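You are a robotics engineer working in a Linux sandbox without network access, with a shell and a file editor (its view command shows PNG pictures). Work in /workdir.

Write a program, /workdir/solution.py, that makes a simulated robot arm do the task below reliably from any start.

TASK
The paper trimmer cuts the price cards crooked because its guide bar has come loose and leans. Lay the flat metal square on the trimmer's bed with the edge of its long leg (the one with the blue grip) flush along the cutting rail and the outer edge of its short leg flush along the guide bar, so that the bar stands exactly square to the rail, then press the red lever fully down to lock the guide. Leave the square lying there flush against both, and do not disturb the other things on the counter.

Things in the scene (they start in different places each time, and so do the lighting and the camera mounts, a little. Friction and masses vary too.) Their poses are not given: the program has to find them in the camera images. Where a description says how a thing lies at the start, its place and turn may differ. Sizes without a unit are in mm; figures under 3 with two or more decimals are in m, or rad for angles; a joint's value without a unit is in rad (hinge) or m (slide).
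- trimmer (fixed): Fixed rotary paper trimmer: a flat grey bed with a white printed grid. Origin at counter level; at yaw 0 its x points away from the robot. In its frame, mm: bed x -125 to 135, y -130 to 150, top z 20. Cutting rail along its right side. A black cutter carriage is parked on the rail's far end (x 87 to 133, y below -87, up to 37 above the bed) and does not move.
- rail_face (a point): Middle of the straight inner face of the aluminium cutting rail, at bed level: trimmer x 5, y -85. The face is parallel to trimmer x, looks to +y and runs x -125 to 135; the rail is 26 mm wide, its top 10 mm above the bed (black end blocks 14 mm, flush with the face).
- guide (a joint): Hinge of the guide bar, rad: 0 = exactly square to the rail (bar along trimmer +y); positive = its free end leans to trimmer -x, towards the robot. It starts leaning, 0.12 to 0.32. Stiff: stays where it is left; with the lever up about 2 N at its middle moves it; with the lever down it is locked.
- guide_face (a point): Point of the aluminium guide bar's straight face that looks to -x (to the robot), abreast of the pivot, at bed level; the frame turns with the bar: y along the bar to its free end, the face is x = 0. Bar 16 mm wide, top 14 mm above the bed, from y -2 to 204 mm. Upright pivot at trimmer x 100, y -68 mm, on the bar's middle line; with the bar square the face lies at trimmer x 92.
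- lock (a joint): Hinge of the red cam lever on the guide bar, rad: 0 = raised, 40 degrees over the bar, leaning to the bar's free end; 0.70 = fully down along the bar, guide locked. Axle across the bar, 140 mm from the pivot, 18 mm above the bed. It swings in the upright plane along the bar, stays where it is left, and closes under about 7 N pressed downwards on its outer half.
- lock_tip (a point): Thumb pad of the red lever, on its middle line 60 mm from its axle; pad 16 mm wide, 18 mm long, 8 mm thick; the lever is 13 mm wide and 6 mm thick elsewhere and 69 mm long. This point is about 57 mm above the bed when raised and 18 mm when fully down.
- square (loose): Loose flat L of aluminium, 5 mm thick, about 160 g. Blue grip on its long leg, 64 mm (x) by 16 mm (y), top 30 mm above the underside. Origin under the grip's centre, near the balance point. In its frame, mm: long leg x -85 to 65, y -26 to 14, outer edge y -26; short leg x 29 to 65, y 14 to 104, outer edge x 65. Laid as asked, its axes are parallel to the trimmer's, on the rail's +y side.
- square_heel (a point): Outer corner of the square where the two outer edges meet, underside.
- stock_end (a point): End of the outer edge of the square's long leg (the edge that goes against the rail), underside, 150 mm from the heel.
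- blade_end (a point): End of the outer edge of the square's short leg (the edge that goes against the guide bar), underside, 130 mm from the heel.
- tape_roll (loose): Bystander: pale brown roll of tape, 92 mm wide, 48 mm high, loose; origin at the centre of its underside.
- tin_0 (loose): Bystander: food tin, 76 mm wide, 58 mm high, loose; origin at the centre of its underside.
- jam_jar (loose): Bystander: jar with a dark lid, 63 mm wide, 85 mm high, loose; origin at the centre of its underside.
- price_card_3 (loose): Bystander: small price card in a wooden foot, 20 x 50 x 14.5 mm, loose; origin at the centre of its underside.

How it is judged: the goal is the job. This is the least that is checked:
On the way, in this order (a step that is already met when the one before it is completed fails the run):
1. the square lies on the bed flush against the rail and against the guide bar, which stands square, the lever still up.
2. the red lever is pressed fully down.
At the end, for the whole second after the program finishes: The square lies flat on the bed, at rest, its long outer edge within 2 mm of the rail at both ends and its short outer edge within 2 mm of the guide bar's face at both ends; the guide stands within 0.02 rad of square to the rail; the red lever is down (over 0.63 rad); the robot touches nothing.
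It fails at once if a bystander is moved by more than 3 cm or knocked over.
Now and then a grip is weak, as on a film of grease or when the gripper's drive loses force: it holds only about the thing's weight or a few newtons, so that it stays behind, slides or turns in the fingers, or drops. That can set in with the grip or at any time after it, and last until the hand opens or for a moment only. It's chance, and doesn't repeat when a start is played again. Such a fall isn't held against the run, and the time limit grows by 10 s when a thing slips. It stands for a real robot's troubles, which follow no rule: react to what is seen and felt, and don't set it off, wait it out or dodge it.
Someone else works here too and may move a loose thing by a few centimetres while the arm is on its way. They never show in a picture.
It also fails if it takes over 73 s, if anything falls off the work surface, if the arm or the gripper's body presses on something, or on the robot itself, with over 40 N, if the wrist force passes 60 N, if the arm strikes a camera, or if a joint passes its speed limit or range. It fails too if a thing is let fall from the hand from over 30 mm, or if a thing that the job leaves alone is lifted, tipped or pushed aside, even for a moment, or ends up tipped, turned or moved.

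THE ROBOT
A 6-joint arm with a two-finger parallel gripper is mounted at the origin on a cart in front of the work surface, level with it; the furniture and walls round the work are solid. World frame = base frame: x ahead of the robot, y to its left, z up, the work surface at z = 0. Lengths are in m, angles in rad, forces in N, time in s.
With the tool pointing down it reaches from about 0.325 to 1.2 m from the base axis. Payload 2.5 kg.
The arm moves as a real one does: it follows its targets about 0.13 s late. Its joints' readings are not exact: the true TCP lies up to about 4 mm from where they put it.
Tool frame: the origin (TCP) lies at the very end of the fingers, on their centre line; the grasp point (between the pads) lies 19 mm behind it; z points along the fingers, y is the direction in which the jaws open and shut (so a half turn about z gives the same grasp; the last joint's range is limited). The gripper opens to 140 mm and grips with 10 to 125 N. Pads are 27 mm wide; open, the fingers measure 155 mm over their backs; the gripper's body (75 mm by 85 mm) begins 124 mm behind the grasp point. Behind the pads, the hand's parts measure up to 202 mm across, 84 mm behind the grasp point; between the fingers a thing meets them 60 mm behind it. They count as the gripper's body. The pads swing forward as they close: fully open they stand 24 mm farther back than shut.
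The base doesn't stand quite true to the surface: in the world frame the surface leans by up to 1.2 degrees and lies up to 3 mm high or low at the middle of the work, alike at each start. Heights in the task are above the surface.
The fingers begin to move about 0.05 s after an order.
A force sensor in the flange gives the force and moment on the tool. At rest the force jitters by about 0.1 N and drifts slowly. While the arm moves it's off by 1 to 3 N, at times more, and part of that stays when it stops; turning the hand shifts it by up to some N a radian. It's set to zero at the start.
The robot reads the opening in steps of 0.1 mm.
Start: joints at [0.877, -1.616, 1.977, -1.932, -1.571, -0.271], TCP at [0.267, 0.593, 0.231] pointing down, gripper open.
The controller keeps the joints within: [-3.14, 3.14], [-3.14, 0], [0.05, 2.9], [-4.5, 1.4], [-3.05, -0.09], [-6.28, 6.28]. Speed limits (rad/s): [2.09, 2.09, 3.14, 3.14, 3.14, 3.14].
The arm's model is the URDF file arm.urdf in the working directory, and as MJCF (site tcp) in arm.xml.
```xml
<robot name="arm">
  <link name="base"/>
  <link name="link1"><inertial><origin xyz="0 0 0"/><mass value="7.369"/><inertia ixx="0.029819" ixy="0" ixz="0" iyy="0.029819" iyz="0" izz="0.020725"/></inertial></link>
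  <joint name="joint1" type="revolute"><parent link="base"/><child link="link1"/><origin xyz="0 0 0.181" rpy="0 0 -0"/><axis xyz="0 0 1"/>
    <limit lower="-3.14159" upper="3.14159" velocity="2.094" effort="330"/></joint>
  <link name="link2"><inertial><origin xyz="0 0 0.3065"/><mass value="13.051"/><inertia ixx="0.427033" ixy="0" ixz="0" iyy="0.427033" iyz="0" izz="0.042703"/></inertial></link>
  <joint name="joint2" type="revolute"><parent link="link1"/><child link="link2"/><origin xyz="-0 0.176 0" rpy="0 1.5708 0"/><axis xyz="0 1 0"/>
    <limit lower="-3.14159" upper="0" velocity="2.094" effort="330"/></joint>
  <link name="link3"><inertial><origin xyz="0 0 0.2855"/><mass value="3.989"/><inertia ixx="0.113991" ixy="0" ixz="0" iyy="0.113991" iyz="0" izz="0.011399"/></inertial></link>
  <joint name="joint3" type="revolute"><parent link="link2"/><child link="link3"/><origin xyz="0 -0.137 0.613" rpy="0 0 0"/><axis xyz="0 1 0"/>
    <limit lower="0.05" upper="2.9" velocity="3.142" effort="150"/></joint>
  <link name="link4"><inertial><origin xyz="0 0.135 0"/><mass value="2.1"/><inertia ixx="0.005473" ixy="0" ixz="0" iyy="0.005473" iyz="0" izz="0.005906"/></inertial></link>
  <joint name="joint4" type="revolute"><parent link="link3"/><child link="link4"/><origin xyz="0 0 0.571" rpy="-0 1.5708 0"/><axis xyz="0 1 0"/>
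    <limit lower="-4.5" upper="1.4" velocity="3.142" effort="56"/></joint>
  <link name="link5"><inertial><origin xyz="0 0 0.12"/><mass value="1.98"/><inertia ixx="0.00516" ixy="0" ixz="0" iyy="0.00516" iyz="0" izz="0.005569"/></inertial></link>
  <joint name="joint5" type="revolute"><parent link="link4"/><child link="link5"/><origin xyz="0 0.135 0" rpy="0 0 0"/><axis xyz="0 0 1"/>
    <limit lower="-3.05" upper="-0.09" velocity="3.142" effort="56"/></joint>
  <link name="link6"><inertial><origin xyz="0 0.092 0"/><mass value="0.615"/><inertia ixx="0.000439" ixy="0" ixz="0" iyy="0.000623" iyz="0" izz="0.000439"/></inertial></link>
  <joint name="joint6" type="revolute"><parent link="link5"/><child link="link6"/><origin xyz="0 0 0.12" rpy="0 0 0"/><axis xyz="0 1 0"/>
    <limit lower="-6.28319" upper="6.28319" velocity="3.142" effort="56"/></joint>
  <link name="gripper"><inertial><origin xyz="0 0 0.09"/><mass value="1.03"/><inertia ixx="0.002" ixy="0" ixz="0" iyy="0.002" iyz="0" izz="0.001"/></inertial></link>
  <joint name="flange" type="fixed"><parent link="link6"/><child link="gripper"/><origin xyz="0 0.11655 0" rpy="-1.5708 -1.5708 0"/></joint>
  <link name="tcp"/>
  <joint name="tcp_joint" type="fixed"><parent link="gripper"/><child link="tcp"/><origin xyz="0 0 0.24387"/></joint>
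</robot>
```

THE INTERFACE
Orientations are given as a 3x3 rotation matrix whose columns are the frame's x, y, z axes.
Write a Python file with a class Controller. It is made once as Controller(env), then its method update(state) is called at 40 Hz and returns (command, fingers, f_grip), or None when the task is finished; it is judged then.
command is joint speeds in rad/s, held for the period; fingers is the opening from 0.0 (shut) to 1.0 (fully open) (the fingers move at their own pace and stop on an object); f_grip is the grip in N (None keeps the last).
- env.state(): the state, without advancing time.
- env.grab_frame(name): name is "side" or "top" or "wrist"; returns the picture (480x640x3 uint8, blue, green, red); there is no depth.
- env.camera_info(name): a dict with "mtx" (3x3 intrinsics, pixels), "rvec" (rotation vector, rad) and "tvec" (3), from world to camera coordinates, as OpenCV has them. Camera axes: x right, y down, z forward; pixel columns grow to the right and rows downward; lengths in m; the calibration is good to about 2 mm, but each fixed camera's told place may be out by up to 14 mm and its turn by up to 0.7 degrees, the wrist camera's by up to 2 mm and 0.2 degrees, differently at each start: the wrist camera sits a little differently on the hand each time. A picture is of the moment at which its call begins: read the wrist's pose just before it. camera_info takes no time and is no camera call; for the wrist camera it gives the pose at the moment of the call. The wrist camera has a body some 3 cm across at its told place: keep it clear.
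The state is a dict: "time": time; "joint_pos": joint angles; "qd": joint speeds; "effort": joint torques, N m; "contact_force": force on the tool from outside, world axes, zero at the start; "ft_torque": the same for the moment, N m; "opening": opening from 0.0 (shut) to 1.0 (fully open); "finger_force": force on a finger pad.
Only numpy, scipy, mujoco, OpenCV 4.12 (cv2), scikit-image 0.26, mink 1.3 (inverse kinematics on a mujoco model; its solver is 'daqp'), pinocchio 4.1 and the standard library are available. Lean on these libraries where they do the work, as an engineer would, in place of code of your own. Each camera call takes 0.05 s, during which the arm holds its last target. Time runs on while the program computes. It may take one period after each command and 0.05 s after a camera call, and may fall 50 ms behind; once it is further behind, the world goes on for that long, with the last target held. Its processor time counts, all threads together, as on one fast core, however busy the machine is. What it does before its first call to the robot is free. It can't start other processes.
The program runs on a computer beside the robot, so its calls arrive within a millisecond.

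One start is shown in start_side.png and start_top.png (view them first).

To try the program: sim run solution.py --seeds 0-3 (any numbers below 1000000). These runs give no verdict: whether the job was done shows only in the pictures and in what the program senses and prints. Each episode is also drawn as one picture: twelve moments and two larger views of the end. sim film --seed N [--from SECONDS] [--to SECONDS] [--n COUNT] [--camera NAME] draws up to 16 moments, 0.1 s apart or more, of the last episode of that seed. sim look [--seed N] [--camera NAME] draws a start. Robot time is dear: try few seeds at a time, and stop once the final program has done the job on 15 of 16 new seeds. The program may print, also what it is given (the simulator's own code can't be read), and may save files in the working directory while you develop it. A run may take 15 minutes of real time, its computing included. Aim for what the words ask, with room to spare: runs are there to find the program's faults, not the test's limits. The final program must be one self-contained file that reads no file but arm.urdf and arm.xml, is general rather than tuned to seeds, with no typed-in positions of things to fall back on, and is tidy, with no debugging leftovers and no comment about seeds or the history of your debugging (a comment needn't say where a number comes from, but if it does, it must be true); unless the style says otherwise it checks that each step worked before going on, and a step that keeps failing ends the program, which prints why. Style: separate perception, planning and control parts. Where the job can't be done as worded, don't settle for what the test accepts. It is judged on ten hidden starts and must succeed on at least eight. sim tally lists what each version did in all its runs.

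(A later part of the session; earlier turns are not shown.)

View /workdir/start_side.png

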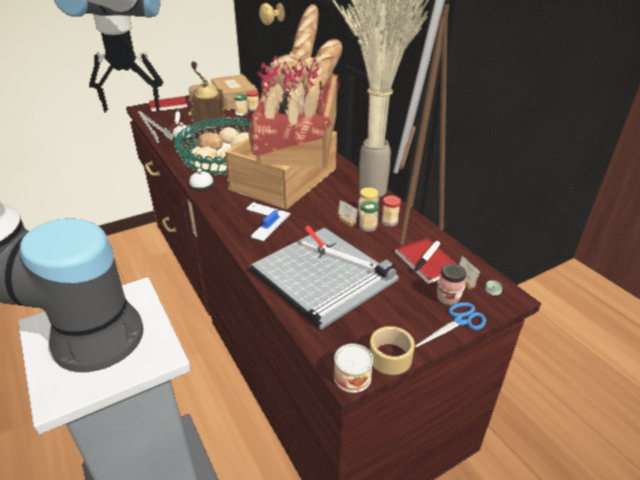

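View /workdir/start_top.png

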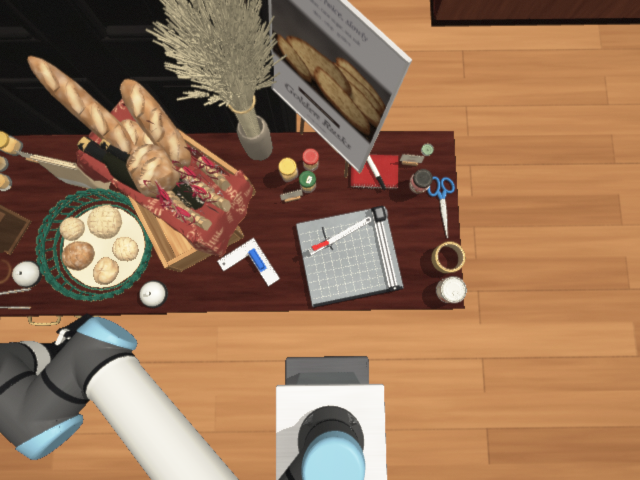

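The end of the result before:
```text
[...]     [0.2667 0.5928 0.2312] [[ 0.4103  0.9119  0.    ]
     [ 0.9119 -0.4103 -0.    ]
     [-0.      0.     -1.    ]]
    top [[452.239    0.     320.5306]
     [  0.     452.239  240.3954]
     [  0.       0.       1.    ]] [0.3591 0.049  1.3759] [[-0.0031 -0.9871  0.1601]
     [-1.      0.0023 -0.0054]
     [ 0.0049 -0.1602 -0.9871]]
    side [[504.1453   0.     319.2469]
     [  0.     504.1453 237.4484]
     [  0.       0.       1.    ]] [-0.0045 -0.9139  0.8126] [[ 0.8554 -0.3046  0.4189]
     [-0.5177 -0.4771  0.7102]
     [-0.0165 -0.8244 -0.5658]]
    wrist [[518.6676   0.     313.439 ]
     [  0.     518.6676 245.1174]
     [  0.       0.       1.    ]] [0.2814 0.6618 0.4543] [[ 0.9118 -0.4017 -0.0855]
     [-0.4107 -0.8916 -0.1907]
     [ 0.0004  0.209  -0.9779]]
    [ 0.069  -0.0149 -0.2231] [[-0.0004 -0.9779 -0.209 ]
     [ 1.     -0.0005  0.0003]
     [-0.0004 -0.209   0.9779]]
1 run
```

```bash
cd /workdir; cat > dev/p1.py <<'E'
import numpy as np, cv2, mujoco, pickle, mink, time, os
from scipy.spatial.transform import Rotation as Rot
np.set_printoptions(precision=4,suppress=True,linewidth=160)
DT=0.025
def down(yaw):
    c,s=np.cos(yaw),np.sin(yaw);return np.array([[c,s,0],[s,-c,0],[0,0,-1.]])
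class Controller:
    def __init__(s,env):
        s.env=env
        s.m=mujoco.MjModel.from_xml_path('arm.xml');s.d=mujoco.MjData(s.m)
        s.cfg=mink.Configuration(s.m);s.task=mink.FrameTask('tcp','site',1.,1.)
        s.st=env.state();s.q=np.array(s.st['joint_pos']);s.p,s.R=s.fk(s.q);s.f=1.;s.g=s.run();s.shots=[];s.log=[]
    def fk(s,q):
        s.d.qpos[:]=q;mujoco.mj_kinematics(s.m,s.d);return s.d.site('tcp').xpos.copy(),s.d.site('tcp').xmat.reshape(3,3).copy()
    def step(s,p,R):
        s.cfg.update(s.q);s.task.set_target(mink.SE3.from_rotation_and_translation(mink.SO3.from_matrix(R),p))
        for i in range(2): s.cfg.integrate_inplace(mink.solve_ik(s.cfg,[s.task],1.,'daqp',1e-8),1.)
        v=(s.cfg.q-s.q)/DT;s.q=s.cfg.q.copy();s.p,s.R=p,R;return v
    def move(s,p,R,T):
        p0,R0=s.p,s.R;rv=Rot.from_matrix(R@R0.T).as_rotvec();n=int(T/DT)
        for i in range(1,n+1):
            u=i/n;u=u**3*(10-15*u+6*u*u)
            yield s.step(p0+u*(np.array(p)-p0),Rot.from_rotvec(rv*u).as_matrix()@R0)
        for i in range(24): yield np.zeros(6)
    def shot(s,n):
        st=s.env.state();c=s.env.camera_info(n);im=s.env.grab_frame(n);p,R=s.fk(st['joint_pos'])
        s.shots.append(dict(n=n,c=c,im=im,p=p,R=R))
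        if n=='wrist':
            Rc=cv2.Rodrigues(np.array(c['rvec']))[0];C=-Rc.T@np.ravel(c['tvec'])
            print(round(st['time'],2),R.T@(C-p)*1e3,Rot.from_matrix(R.T@Rc.T).as_rotvec(),(p-s.p)*1e3,st['contact_force'],st['opening'])
    def run(s):
        s.shot('top');s.shot('side');s.shot('wrist')
        s.f=.45
        yield from s.move([.38,.27,.25],down(1.0),1.5);s.shot('wrist')
        yield from s.move([.45,.24,.14],down(.8),1.);s.shot('wrist')
        yield from s.move([.48,-.02,.22],down(0),1.3);s.shot('wrist')
        yield from s.move([.52,-.04,.12],down(0),1.);s.shot('wrist')
        s.f=16/140
        yield from s.move([.52,-.04,.22],down(-1.6),1.3);s.shot('wrist')
        yield from s.move([.56,-.04,.22],down(-3.1),1.3);s.shot('wrist')
        yield from s.move([.45,.24,.14],down(-2.3),1.3);s.shot('wrist')
        k=len([f for f in os.listdir('dev') if f.startswith('a_')])
        pickle.dump((s.shots,s.log),open(f'dev/a_{k}.pkl','wb'))
    def update(s,st):
        s.st=st;s.log.append((st,s.q.copy()))
        v=next(s.g,None)
        return None if v is None else (v,s.f,40)
E
sim run dev/p1.py --seeds 0,4; ls dev; python3 -c "
import pickle,cv2,numpy as np
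for k in (0,1):
  S,L=pickle.load(open(f'dev/a_{k}.pkl','rb'))
  c=[s['im'] for s in S[3:]][:6]
  cv2.imwrite(f'/tmp/m{k}.png',np.vstack([np.hstack(c[i:i+3]) for i in (0,3)]))"
```

```text
seed 0: ran (14.7 s)
  peaks (forces smoothed over 0.04 s; joint_speed as a share of its limit): {'wrist_N': 1.64, 'joint_speed': 0.71}
  printed:
    0.1 [  68.9893  -14.9319 -223.1208] [-0.1656 -0.165   1.5649] [-0.0002  0.0027  0.0025] [-0.0123 -0.1973  0.101 ] 0.9998071428571427
    2.25 [  68.9899  -14.9317 -223.1237] [-0.1656 -0.165   1.5649] [-0.0006  0.001  -0.0006] [ 1.0066  0.758  -1.2377] 0.4497642857142856
    3.9 [  68.9894  -14.9347 -223.1202] [-0.1656 -0.165   1.5649] [0.0027 0.0004 0.0024] [ 0.9619 -0.5148 -0.4089] 0.4497642857142856
    5.85 [  68.9889  -14.9335 -223.1217] [-0.1656 -0.165   1.5649] [ 0.0022 -0.0003  0.0011] [ 5.0781 -4.7479 -0.6044] 0.4497642857142856
    7.5 [  68.9911  -14.9329 -223.122 ] [-0.1656 -0.165   1.5649] [-0.0003 -0.      0.001 ] [ 4.7713 -4.9253 -0.1772] 0.4497642857142856
    9.45 [  68.9901  -14.9325 -223.1223] [-0.1656 -0.165   1.5649] [0.0008 0.0006 0.0006] [ -0.7281 -13.7099  -0.5046] 0.11417857142857141
    11.4 [  68.9909  -14.9332 -223.12  ] [-0.1656 -0.165   1.5649] [0.0025 0.0011 0.0025] [-8.6617 -8.2579 -0.3347] 0.11417857142857141
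    13.35 [  68.9901  -14.9322 -223.1207] [-0.1656 -0.165   1.5649] [0.0012 0.0011 0.0015] [ -4.2902 -13.1761   0.3279] 0.11417857142857141
seed 4: ran (14.7 s)
  peaks (forces smoothed over 0.04 s; joint_speed as a share of its limit): {'wrist_N': 1.64, 'joint_speed': 0.71}
  printed:
    0.1 [  68.988   -14.9328 -223.1196] [-0.1656 -0.165   1.5649] [0.0006 0.0014 0.0006] [-0.139  -0.0582 -0.0353] 0.9998071428571427
    2.25 [  68.9882  -14.9342 -223.1187] [-0.1656 -0.165   1.5649] [0.0006 0.0005 0.0005] [ 0.1088  0.9901 -0.287 ] 0.4497642857142856
    3.9 [  68.9884  -14.9376 -223.1169] [-0.1656 -0.165   1.5649] [ 0.0038 -0.002   0.0025] [1.2616 1.865  0.3163] 0.4497642857142856
    5.85 [  68.9889  -14.9343 -223.1204] [-0.1656 -0.165   1.5649] [-0.0001  0.0003 -0.0012] [0.5839 4.9154 0.1747] 0.4497642857142856
    7.5 [  68.9887  -14.935  -223.1176] [-0.1656 -0.165   1.5649] [ 0.0015 -0.0008  0.0014] [0.8825 3.9276 0.2966] 0.4497642857142856
    9.45 [  68.9874  -14.9345 -223.1186] [-0.1656 -0.165   1.5649] [-0.     -0.0021  0.0007] [5.3618 4.681  0.1538] 0.11417857142857141
    11.4 [  68.9893  -14.9345 -223.1175] [-0.1656 -0.165   1.5649] [ 0.0003 -0.0004  0.0011] [6.138  1.3644 0.132 ] 0.11417857142857141
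    13.35 [  68.9893  -14.9345 -223.1166] [-0.1656 -0.165   1.5649] [0.0015 0.0003 0.0022] [6.3053 2.9733 0.2118] 0.11417857142857141
seed 0 drawn, picture: /workdir/pics/film_3_0.png
seed 4 drawn, picture: /workdir/pics/film_3_4.png
2 run
a_0.pkl
a_1.pkl
p0.py
p1.py
```

View /tmp/m0.png

View /tmp/m1.png

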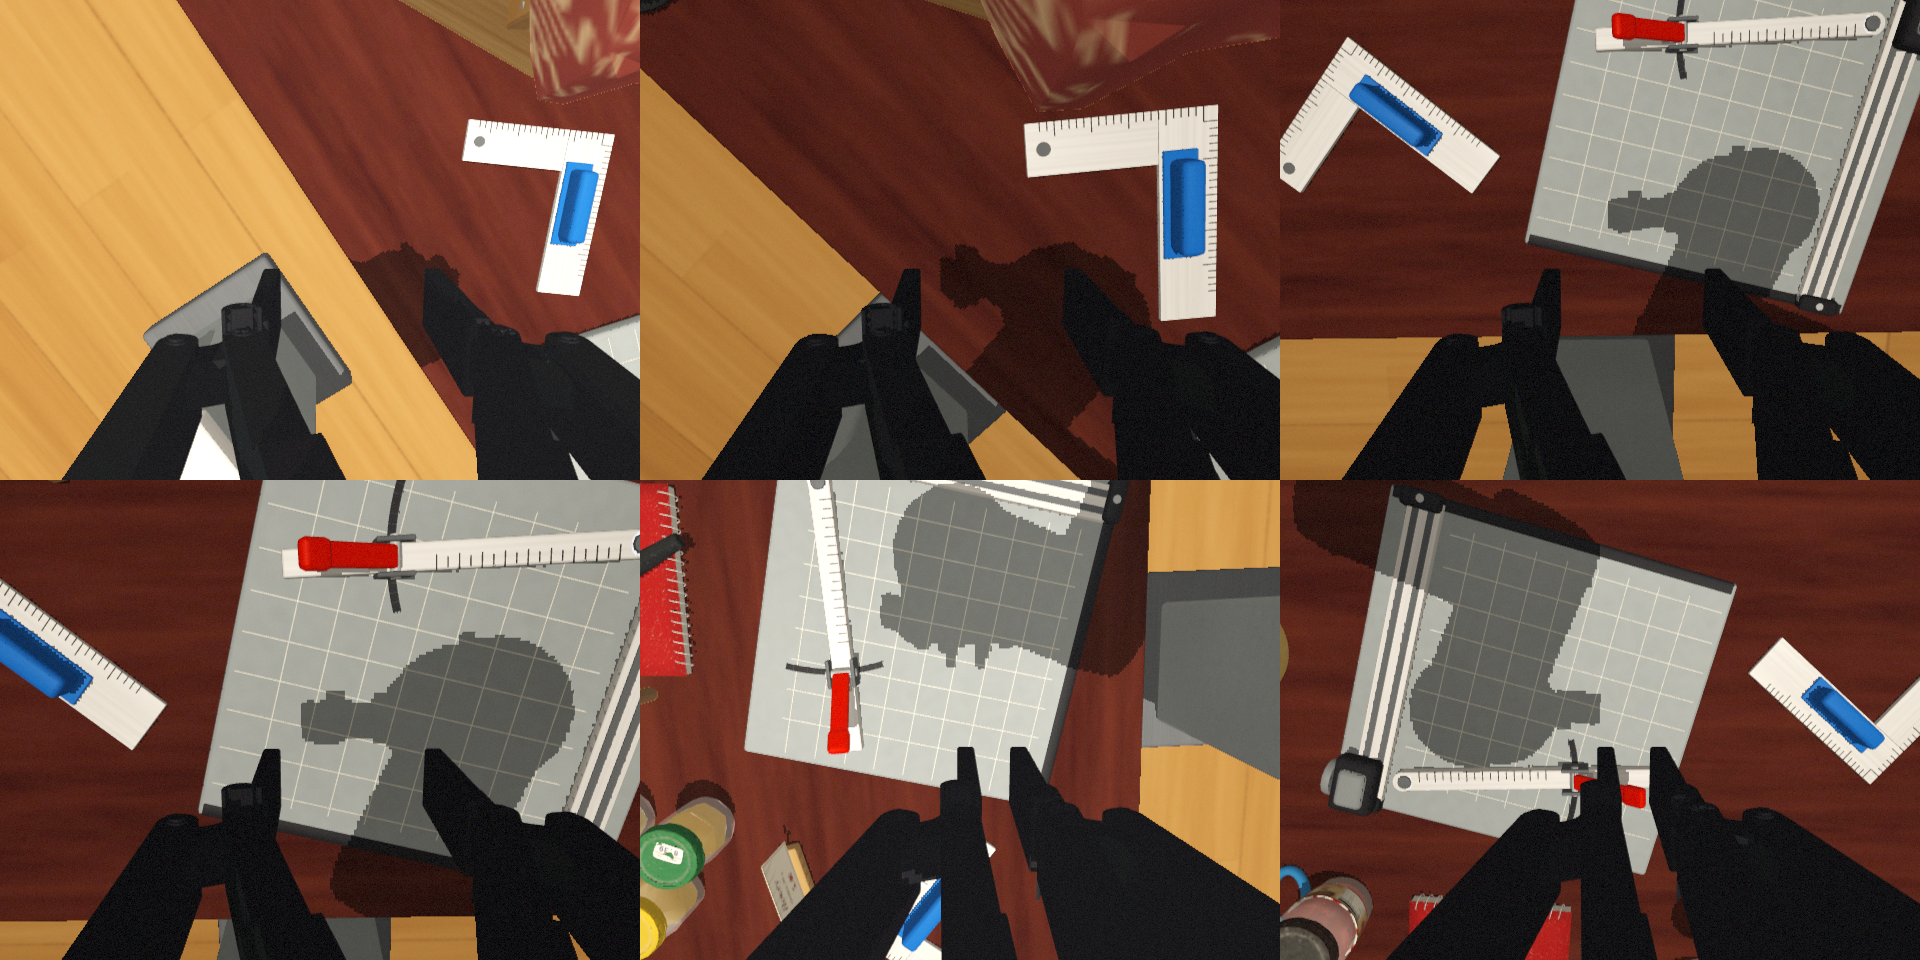

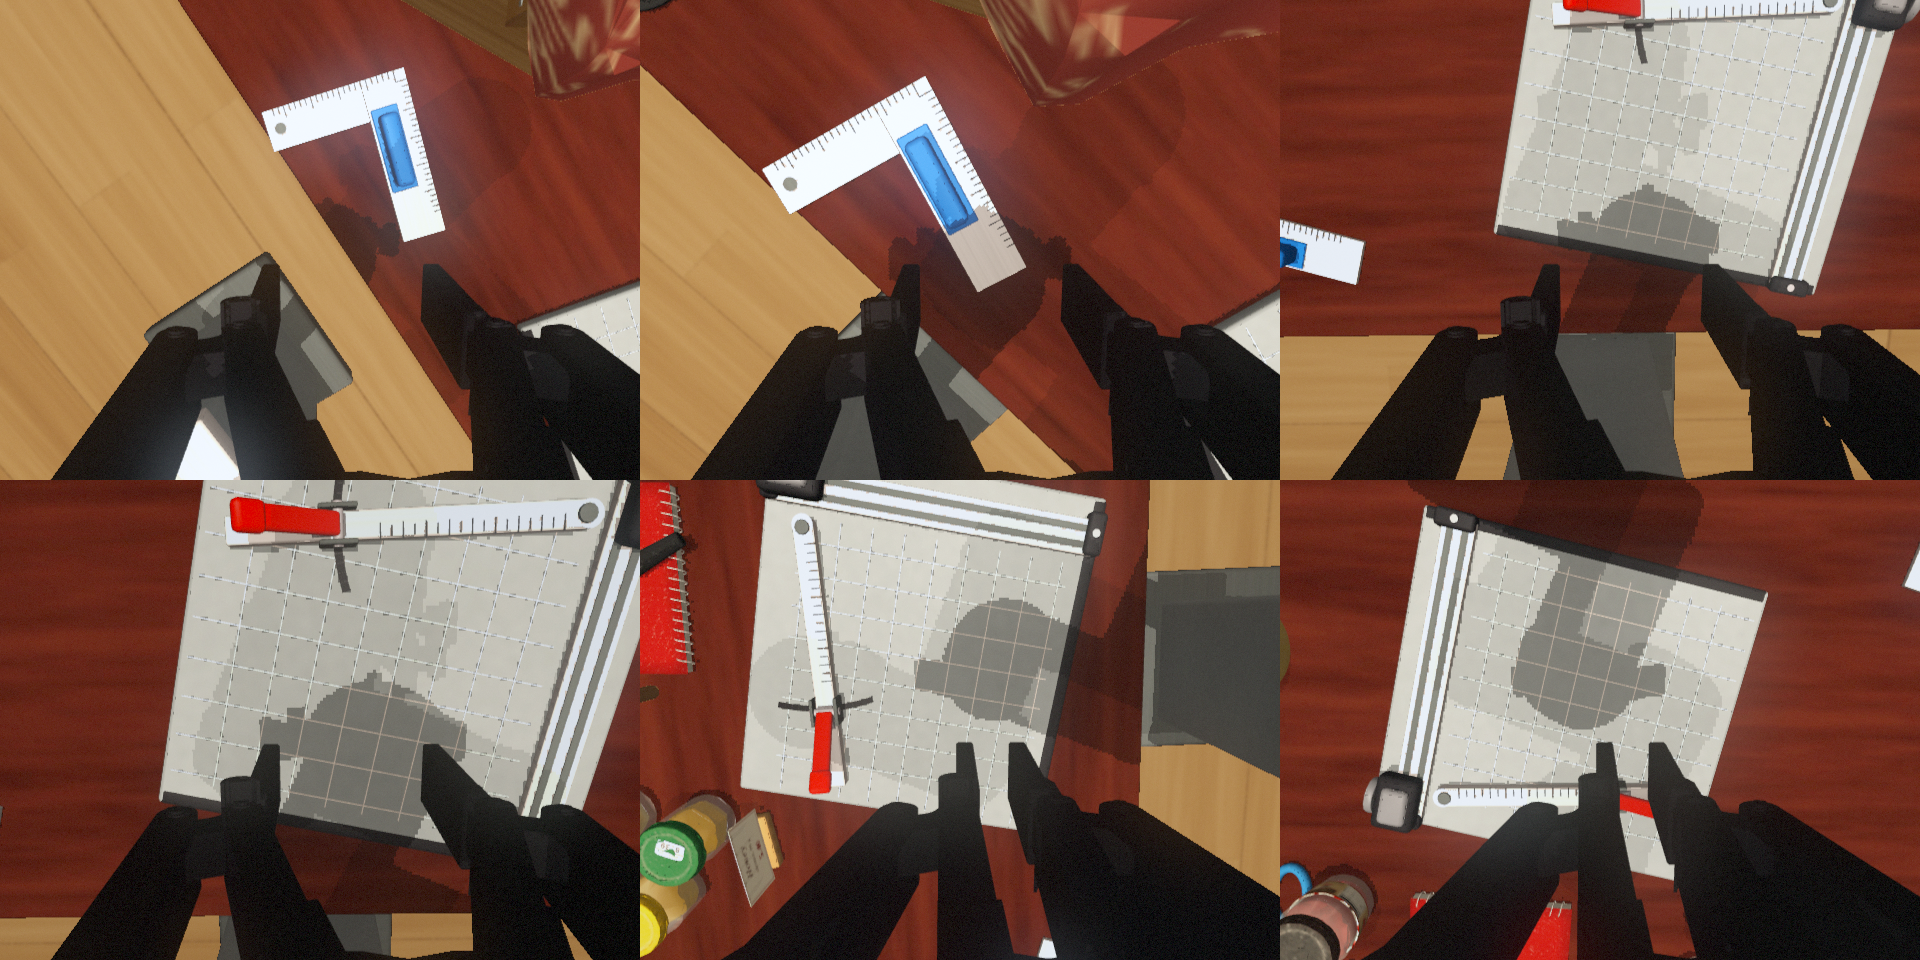

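```bash
cd /workdir; cat > dev/u.py <<'E'
import pickle,cv2,numpy as np
np.set_printoptions(precision=4,suppress=True,linewidth=160)
def P(s):
    c=s['c'];return np.array(c['mtx'])@np.c_[cv2.Rodrigues(np.array(c['rvec']))[0],np.ravel(c['tvec'])]
def tri(l):
    A=[]
    for s,(u,v) in l:
        M=P(s);A+=[u*M[2]-M[0],v*M[2]-M[1]]
    X=np.linalg.svd(np.array(A))[2][-1];X=X[:3]/X[3]
    return X,[ (lambda h:h[:2]/h[2]-uv)(P(s)@np.r_[X,1]) for s,uv in l]
E
python3 -c "
import sys;sys.path.insert(0,'dev')
from u import *
S,L=pickle.load(open('dev/a_0.pkl','rb'))
print(tri([(S[3],(540,99)),(S[4],(402,108))]))
print(tri([(S[3],(614,134)),(S[4],(578,105))]))
a=cv2.resize(S[0]['im'][40:320,20:320],None,fx=3,fy=3,interpolation=cv2.INTER_CUBIC)
b=cv2.resize(S[1]['im'][0:280,150:450],None,fx=3,fy=3,interpolation=cv2.INTER_CUBIC)
cv2.imwrite('/tmp/m0.png',np.hstack([a,b]))
S2,L=pickle.load(open('dev/a_1.pkl','rb'))
f=lambda im:cv2.resize(im,None,fx=3,fy=3,interpolation=cv2.INTER_CUBIC)
cv2.imwrite('/tmp/m1.png',np.vstack([f(S2[7]['im'][0:130,100:500]),f(S2[6]['im'][0:130,200:600]),f(S[6]['im'][10:140,240:640]),f(S[4]['im'][100:270,240:640])]))
# lag
t=np.array([l[0]['time'] for l in L]);q=np.array([l[0]['joint_pos'] for l in L]);qc=np.array([l[1] for l in L]);F=np.array([l[0]['contact_force'] for l in L])
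print(np.c_[t,(qc-q)[:,0]*1e3,F][50:130:2])
"
```

View /tmp/m0.png

View /tmp/m1.png

```text
(array([0.5134, 0.2868, 0.1937]), [array([0.2718, 1.3284]), array([-0.8802, -2.0571])])
(array([0.6235, 0.1947, 0.015 ]), [array([0.6904, 1.1512]), array([-1.1902, -1.3283])])
[[  1.4    -54.3457   0.9354  -0.5071  -0.4284]
 [  1.45   -43.3003   1.6549  -0.1678  -0.2894]
 [  1.5    -32.4487   1.4832  -0.6942  -0.905 ]
 [  1.55   -22.4077   0.2676  -0.3155  -0.2552]
 [  1.6    -13.8387   0.2276   0.0075   0.2881]
 [  1.65    -7.4395   0.8676  -0.9727  -0.7303]
 [  1.7     -3.6397   0.7486   0.3454  -0.9487]
 [  1.75    -1.6968   1.0637   0.0239  -0.2405]
 [  1.8     -0.7701   0.7109   0.3282   0.0366]
 [  1.85    -0.3388   0.3182   0.7735  -0.3108]
 [  1.9     -0.1473  -0.1601   0.8923  -0.0622]
 [  1.95    -0.0618   0.2543   0.8792   0.01  ]
 [  2.      -0.0247   0.233    0.9434  -0.3232]
 [  2.05    -0.0098   0.2093   0.9966  -0.0716]
 [  2.1     -0.0037   0.4275   0.63    -0.2921]
 [  2.15    -0.0031   0.3315   1.1435  -0.3594]
 [  2.2      0.0004   0.2936   1.1992  -0.2453]
 [  2.25    -0.0008   0.1088   0.9901  -0.287 ]
 [  2.35    -0.1197   0.2714   0.7596  -0.2371]
 [  2.4     -0.8523   0.1418   0.6881  -0.1727]
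 [  2.45    -2.4515   0.0392   0.5013   0.6811]
 [  2.5     -4.8369   0.3804   1.233    0.1943]
 [  2.55    -7.7575  -0.6291   0.8959   0.7159]
 [  2.6    -10.8851  -0.917    1.5667   1.3851]
 [  2.65   -13.8866  -0.5633   1.1804   2.0742]
 [  2.7    -16.4981  -0.117    1.4391   0.8269]
 [  2.75   -18.5014  -0.0639   1.0161   1.1538]
 [  2.8    -19.7653  -0.219    1.0389   1.2139]
 [  2.85   -20.2291  -0.0367   1.7412   0.2644]
 [  2.9    -19.8874   0.252    1.3167   1.0829]
 [  2.95   -18.809    0.2586   1.7515   0.5232]
 [  3.     -17.0792   0.1842   1.7249  -0.6637]
 [  3.05   -14.8297   0.866    1.1482  -2.0285]
 [  3.1    -12.2197  -0.0007   1.197   -0.4851]
 [  3.15    -9.4331   0.6834   1.8713  -0.4748]
 [  3.2     -6.6675   1.6825   0.9924  -0.8544]
 [  3.25    -4.1762   0.6114   1.7626  -1.4598]
 [  3.3     -2.2347   1.0378   1.6734   0.4918]
 [  3.35    -1.0705   1.2432   2.2516   0.5629]
 [  3.4     -0.481    1.4363   1.4292   0.0139]]
```

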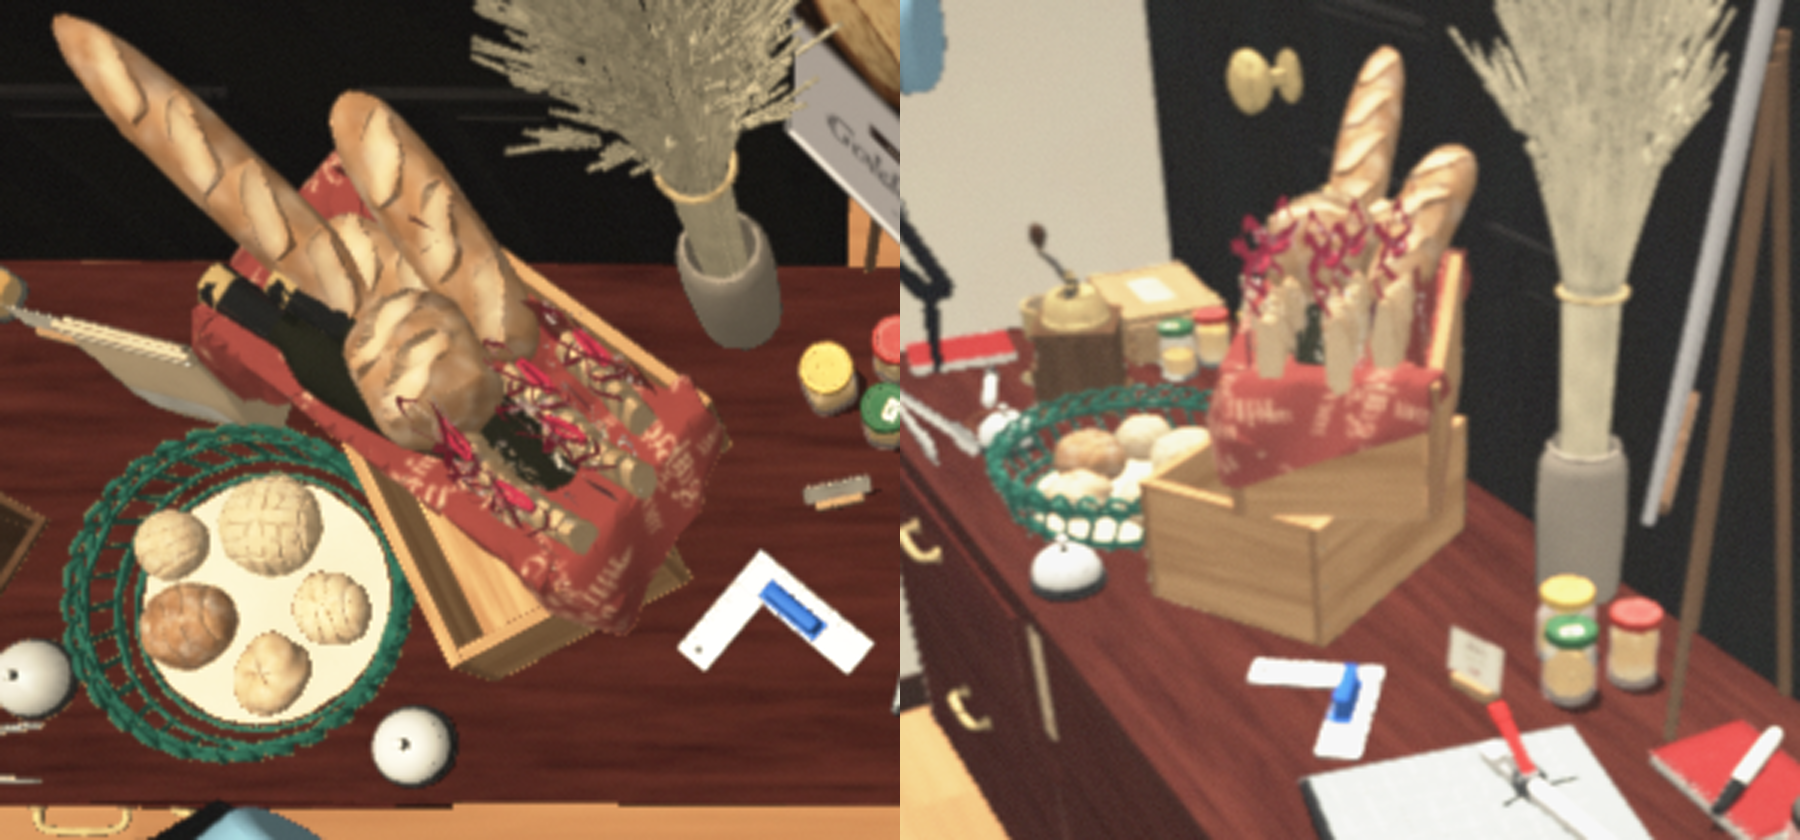

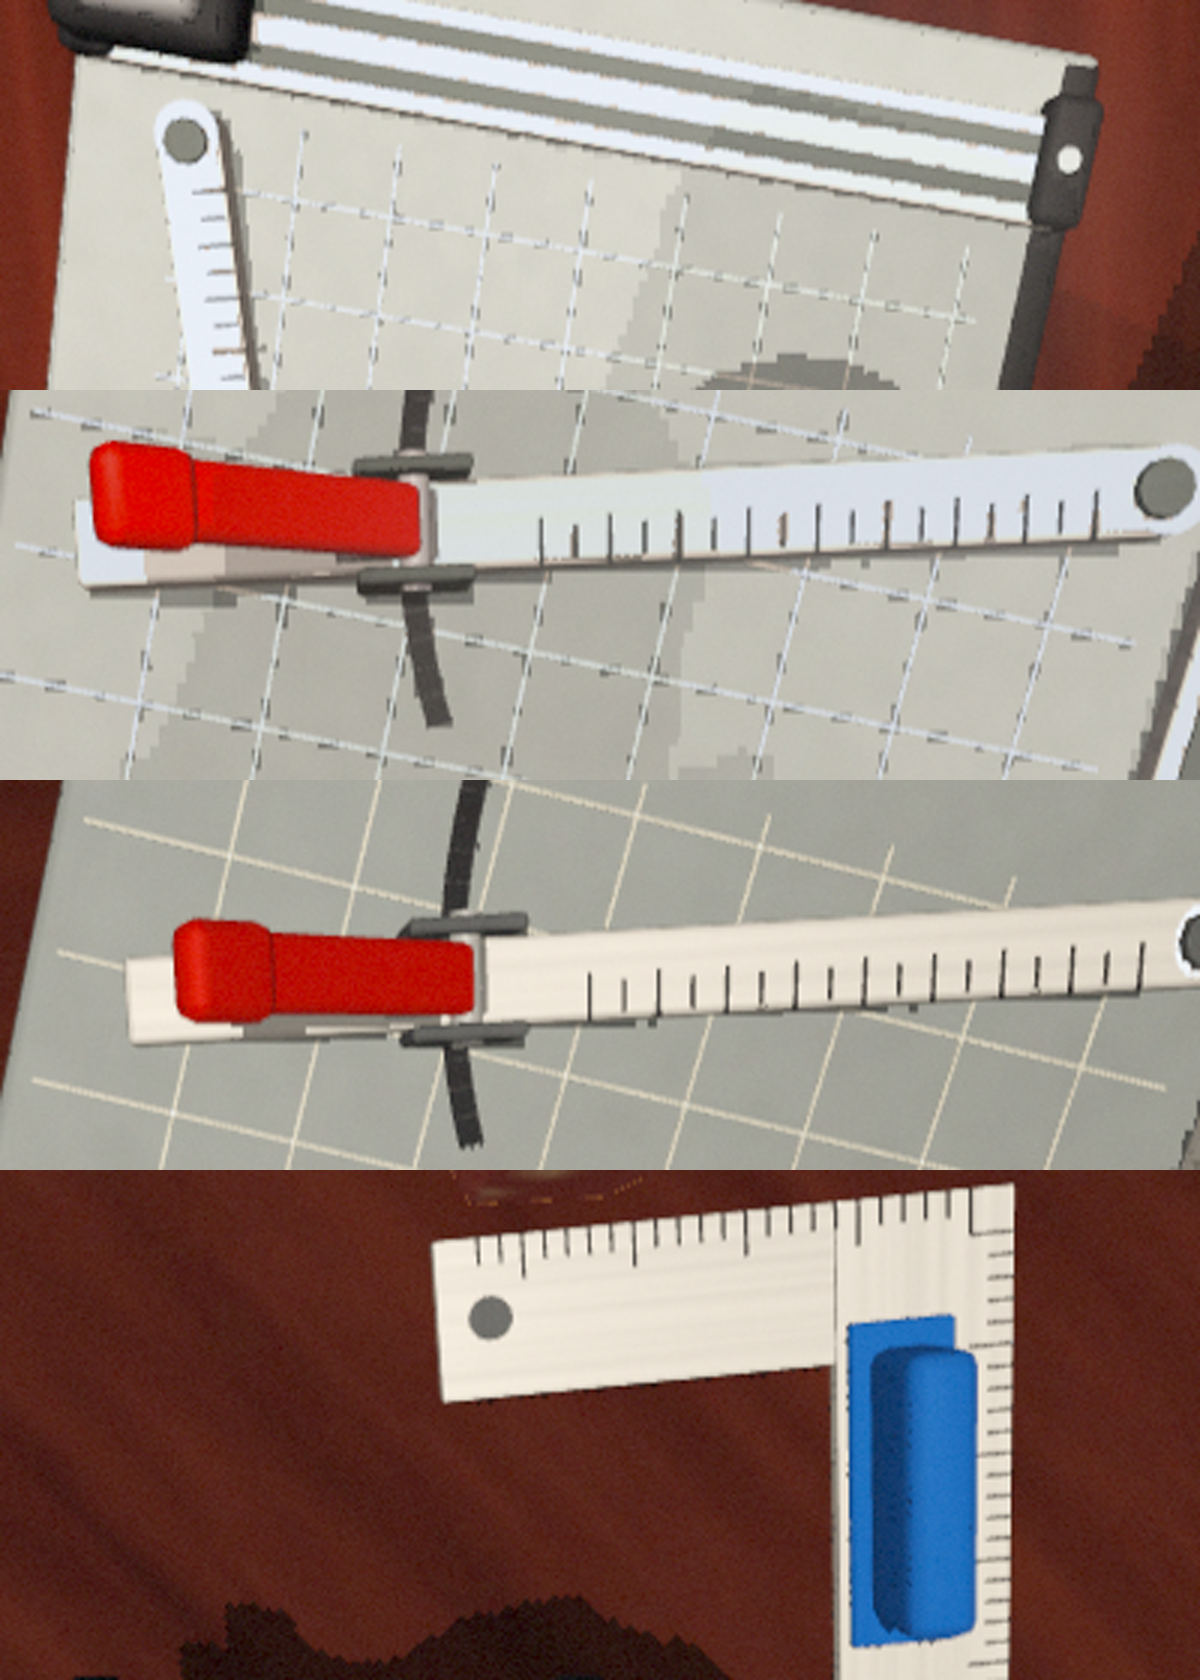

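```bash
cd /workdir; cat > dev/g.py <<'E'
import sys;sys.path.insert(0,'dev')
from u import *
from scipy.optimize import least_squares
from scipy.spatial.transform import Rotation as Rot
from scipy.ndimage import map_coordinates as mc
def proj(s,X):
    h=np.c_[X,np.ones(len(X))]@P(s).T;return h[:,:2]/h[:,2:]
def cam(s):
    c=s['c'];return -cv2.Rodrigues(np.array(c['rvec']))[0].T@np.ravel(c['tvec'])
def W(x,X): return Rot.from_rotvec(x[3:6]).apply(X)+x[:3]
def fit(views,poly,x,zlo,zhi,sil):
    for r in (25,12,5,3,3):
        obs=[]
        for s in views:
            f=s['im'].astype(float);ch=(f.min(2)+8)/(f.max(2)+8)*(f.max(2)>0) if sil else f[...,0]/255
            C=Rot.from_rotvec(x[3:6]).inv().apply(cam(s)-x[:3])
            for a,b in zip(poly,np.roll(poly,-1,0)):
                t=(b-a)/np.linalg.norm(b-a);n=np.r_[t[1],-t[0],0]
                z=zlo if (C[:2]-a)@n[:2]>0 and sil else zhi
                if sil and z==zlo: continue
                X=np.c_[a+np.linspace(.08,.92,30)[:,None]*(b-a),np.full(30,z)]
                u=proj(s,W(x,X));d=proj(s,W(x,X+np.r_[t,0]*1e-3))-u;d/=np.linalg.norm(d,axis=1)[:,None];N=np.c_[-d[:,1],d[:,0]]
                k=np.arange(-r,r+.1,.25);g=u[:,None]+k[None,:,None]*N[:,None]
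                pr=mc(ch,[g[...,1],g[...,0]],order=1,cval=np.nan);G=pr[:,:-6]-pr[:,6:]
                ok=np.isfinite(G).all(1)&(np.nan_to_num(G).max(1)>.2);j=np.nan_to_num(G).argmax(1)
                obs.append((s,X[ok],(u+k[j+3][:,None]*N)[ok],N[ok]))
        f=lambda x:np.concatenate([((proj(s,W(x,X))-u)*N).sum(1) for s,X,u,N in obs if len(X)])
        o=least_squares(f,x,loss='cauchy',f_scale=r/6,x_scale=.001);x=o.x
    print(x,np.median(abs(o.fun)),len(o.fun));return x
def rect(s,x,xr,yr,z,res=.0002,step=.01):
    xs=np.arange(*xr,res);ys=np.arange(*yr,res);X,Y=np.meshgrid(xs,ys[::-1])
    u=proj(s,W(x,np.c_[X.ravel(),Y.ravel(),np.full(X.size,z)])).reshape(*X.shape,2).astype('f4')
    return cv2.remap(s['im'],u[...,0],u[...,1],cv2.INTER_CUBIC),xs,ys[::-1]
def back(s,uv,z):
    M=P(s);H=np.c_[M[:,:2],M[:,2]*z+M[:,3]];h=np.linalg.solve(H,np.r_[uv,1]);return np.r_[h[:2]/h[2],z]
if __name__=='__main__':
  bed=np.array([[-125,-130],[135,-130],[135,150],[-125,150]])*1e-3
  for k,(c1,c2) in enumerate([((455,107),(352,392)),((487,116),(377,400))]):
    S,L=pickle.load(open(f'dev/a_{k}.pkl','rb'))
    a=back(S[8],c1,.02);b=back(S[8],c2,.02);yaw=np.arctan2(*(b-a)[1::-1]);o=a-Rot.from_rotvec([0,0,yaw]).apply([-.125,.15,.02])
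    x=fit(S[5:9],bed,np.r_[o,0,0,yaw],0,.02,True)
    for v in (5,7,8):
        im,xs,ys=rect(S[v],x,(-.08,.02),(-.135,-.075),.03);p=im.mean((1,2));g=np.gradient(p)
        from scipy.signal import find_peaks
        i=find_peaks(abs(g),height=2)[0];print(v,Rot.from_rotvec(x[3:6]).inv().apply(cam(S[v])-x[:3]),[(round(ys[j]*1e3,1),round(g[j])) for j in i])
    cv2.imwrite(f'/tmp/t{k}.png',rect(S[8],x,(-.14,.15),(-.145,.165),.02,1/3000)[0])
    if k==0:
        a=back(S[4],(578,105),.005);b=back(S[4],(576,317),.005)
    else:
        a=back(S[4],(286,77),.005);b=back(S[4],(386,267),.005)
    yaw=np.arctan2(*(a-b)[1::-1]);o=a-Rot.from_rotvec([0,0,yaw]).apply([.065,-.026,.005])
    sq=np.array([[-85,-26],[65,-26],[65,104],[29,104],[29,14],[-85,14]])*1e-3
    x=fit(S[3:5],sq,np.r_[o,0,0,yaw],0,.005,False)
    cv2.imwrite(f'/tmp/s{k}.png',rect(S[4],x,(-.1,.08),(-.04,.12),.005)[0])
    for v in (3,4):
        im,xs,ys=rect(S[v],x,(.035,.058),(.07,.1),.005,.0001);m=im[...,1]<180;print('dot',xs[np.nonzero(m)[1]].mean(),ys[np.nonzero(m)[0]].mean(),np.sqrt(m.sum()/np.pi)*.1)
  cv2.imwrite('/tmp/m0.png',np.hstack([cv2.imread(f'/tmp/t{k}.png') for k in (0,1)]))
  cv2.imwrite('/tmp/m1.png',np.hstack([cv2.imread(f'/tmp/s{k}.png') for k in (0,1)]))
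  cv2.imwrite('/tmp/m2.png',np.hstack([S[0]['im'],S[1]['im']]))
E
python3 dev/g.py
```

View /tmp/m0.png

View /tmp/m1.png

View /tmp/m2.png

```text
[ 0.5473 -0.1213 -0.0024  0.0038 -0.0033 -0.2315] 0.38222713391130253 194
5 [-0.0238  0.1153  0.4451] [(np.float64(-77.4), 2), (np.float64(-81.8), -8), (np.float64(-82.8), 4), (np.float64(-85.6), 15), (np.float64(-90.4), -24), (np.float64(-95.8), 18), (np.float64(-102.4), -23), (np.float64(-107.8), 19), (np.float64(-111.4), -10), (np.float64(-123.8), -18)]
7 [-0.0155  0.0101  0.4455] [(np.float64(-82.0), 11), (np.float64(-87.0), -17), (np.float64(-91.6), 11), (np.float64(-93.6), -3), (np.float64(-96.6), -2), (np.float64(-98.8), -8), (np.float64(-104.4), -2)]
8 [-0.0675  0.0509  0.4455] [(np.float64(-79.2), -5), (np.float64(-82.2), 14), (np.float64(-86.6), -21), (np.float64(-91.8), 19), (np.float64(-98.8), -20), (np.float64(-104.0), 21), (np.float64(-107.8), -10), (np.float64(-122.0), -17)]
[ 0.567   0.1564 -0.0011 -0.0057 -0.0086  0.8971] 0.28904182434045284 359
dot 0.04851340516558429 0.09180627475835904 4.482023752397909
dot 0.047158155939035495 0.0914126464290219 5.02698934394446
[ 0.5605 -0.0917 -0.0052 -0.0179 -0.0015 -0.198 ] 0.5751779234158134 263
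5 [-0.0269  0.0747  0.4498] [(np.float64(-83.2), -10), (np.float64(-86.4), 21), (np.float64(-90.8), -21), (np.float64(-92.0), 3), (np.float64(-96.2), 18), (np.float64(-102.8), -21), (np.float64(-103.8), 3), (np.float64(-108.0), 18), (np.float64(-111.6), -6), (np.float64(-124.8), -21)]
7 [-0.0221 -0.0307  0.4479] [(np.float64(-83.4), -14), (np.float64(-84.6), 23), (np.float64(-89.2), -15), (np.float64(-94.2), 18), (np.float64(-101.2), -15), (np.float64(-106.0), 17), (np.float64(-110.0), -6), (np.float64(-116.2), -2), (np.float64(-116.8), -2), (np.float64(-117.4), -3), (np.float64(-119.0), -2), (np.float64(-119.6), -3), (np.float64(-121.2), -3), (np.float64(-122.6), -3), (np.float64(-124.4), -4), (np.float64(-126.2), -9)]
8 [-0.0727  0.0118  0.4488] [(np.float64(-81.6), -14), (np.float64(-83.4), 27), (np.float64(-87.8), -21), (np.float64(-93.2), 22), (np.float64(-99.8), -20), (np.float64(-103.8), -2), (np.float64(-105.0), 20), (np.float64(-108.8), -7), (np.float64(-122.2), -4), (np.float64(-123.8), -25)]
[ 0.4582  0.2852 -0.0035 -0.0098 -0.0173  1.2973] 0.26383612237986465 360
dot 0.048487264296754644 0.0917197217928909 4.538132835879891
dot 0.04718811296894795 0.0919773640578902 4.759633872442332
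```

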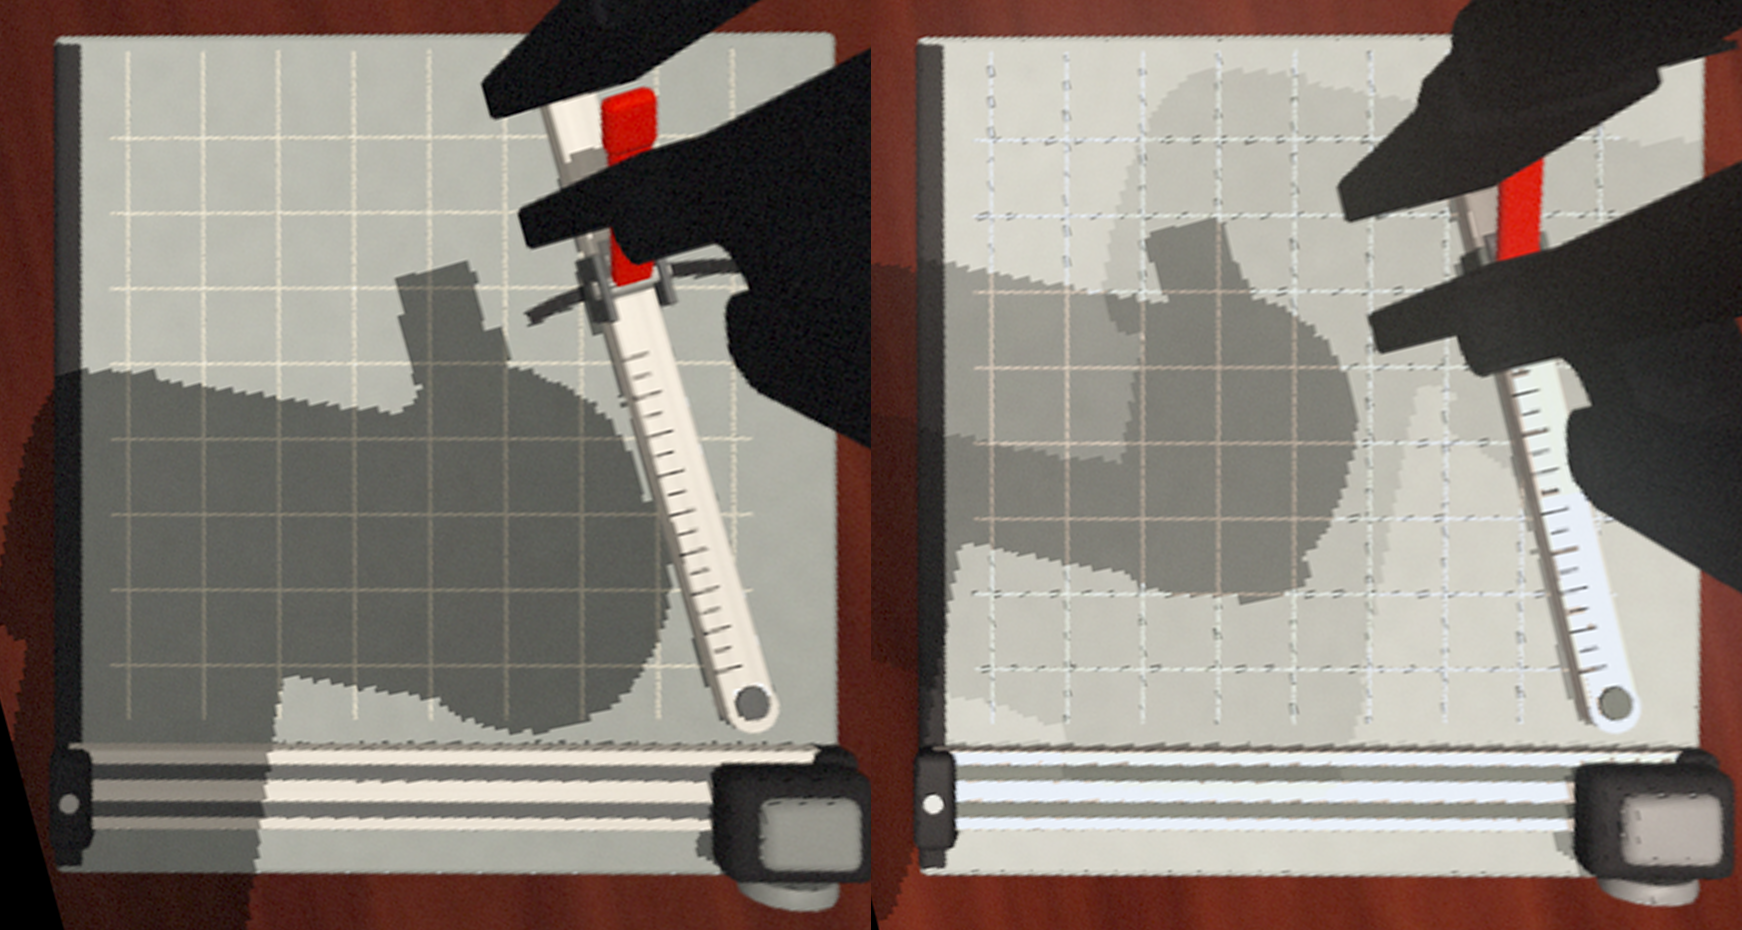

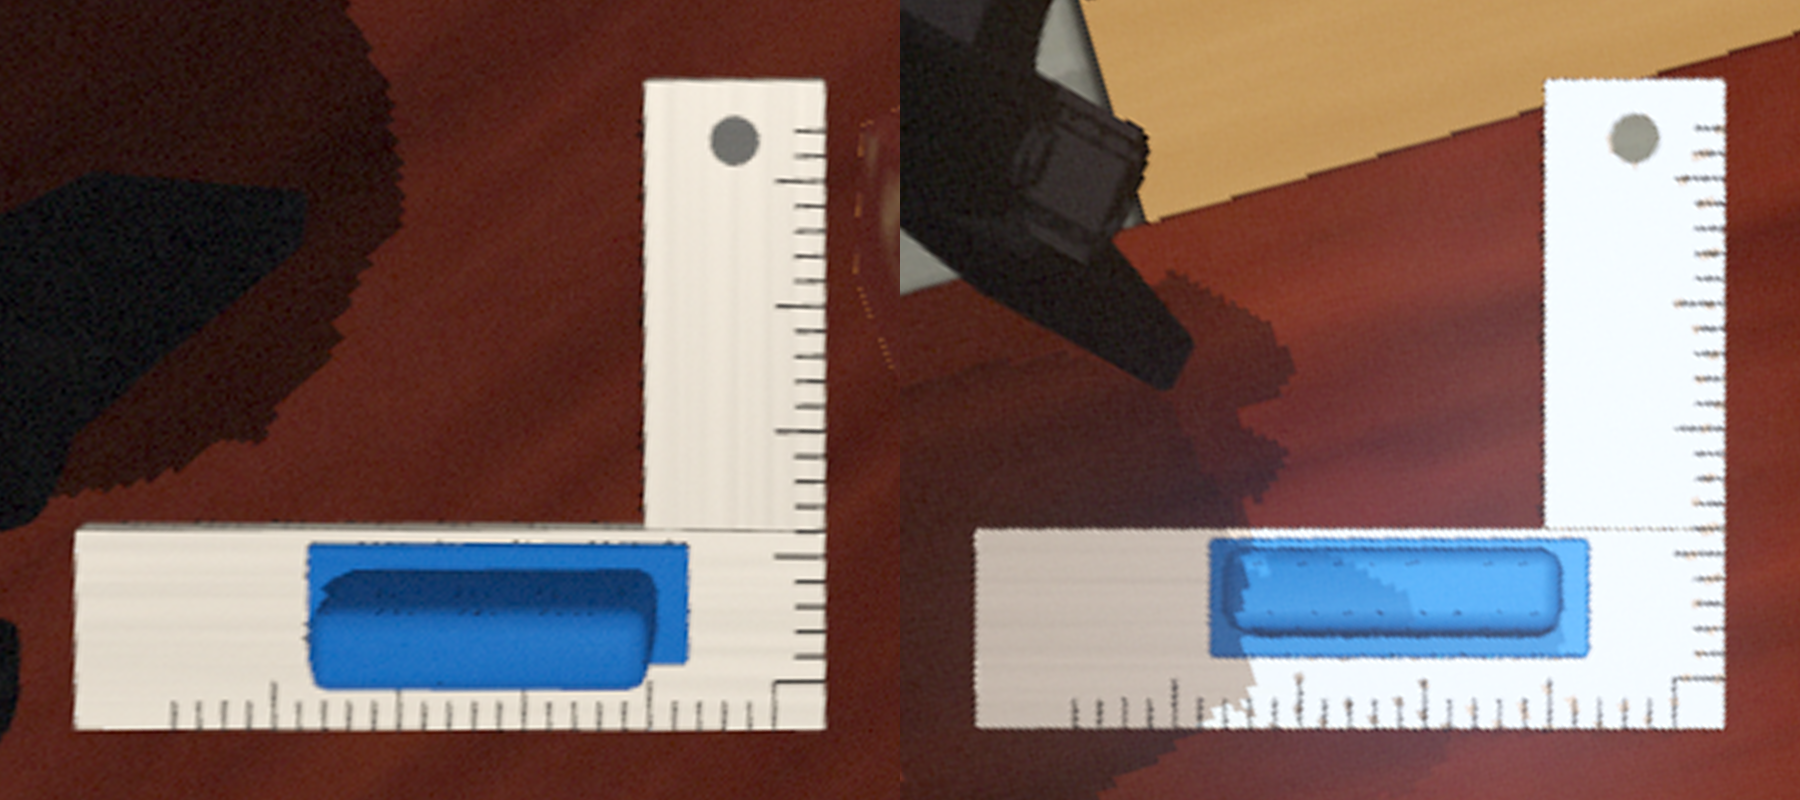

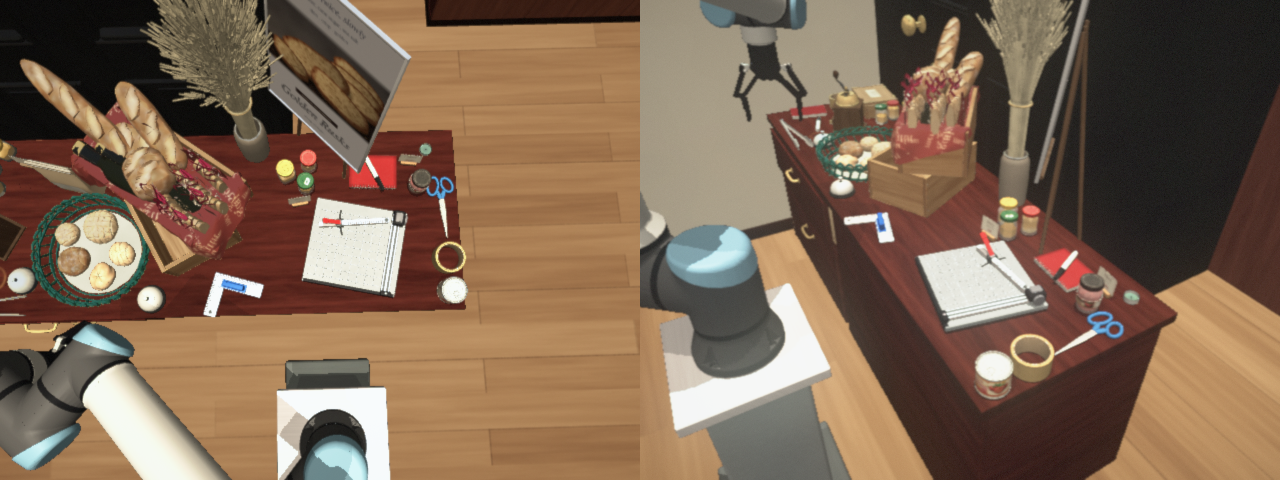

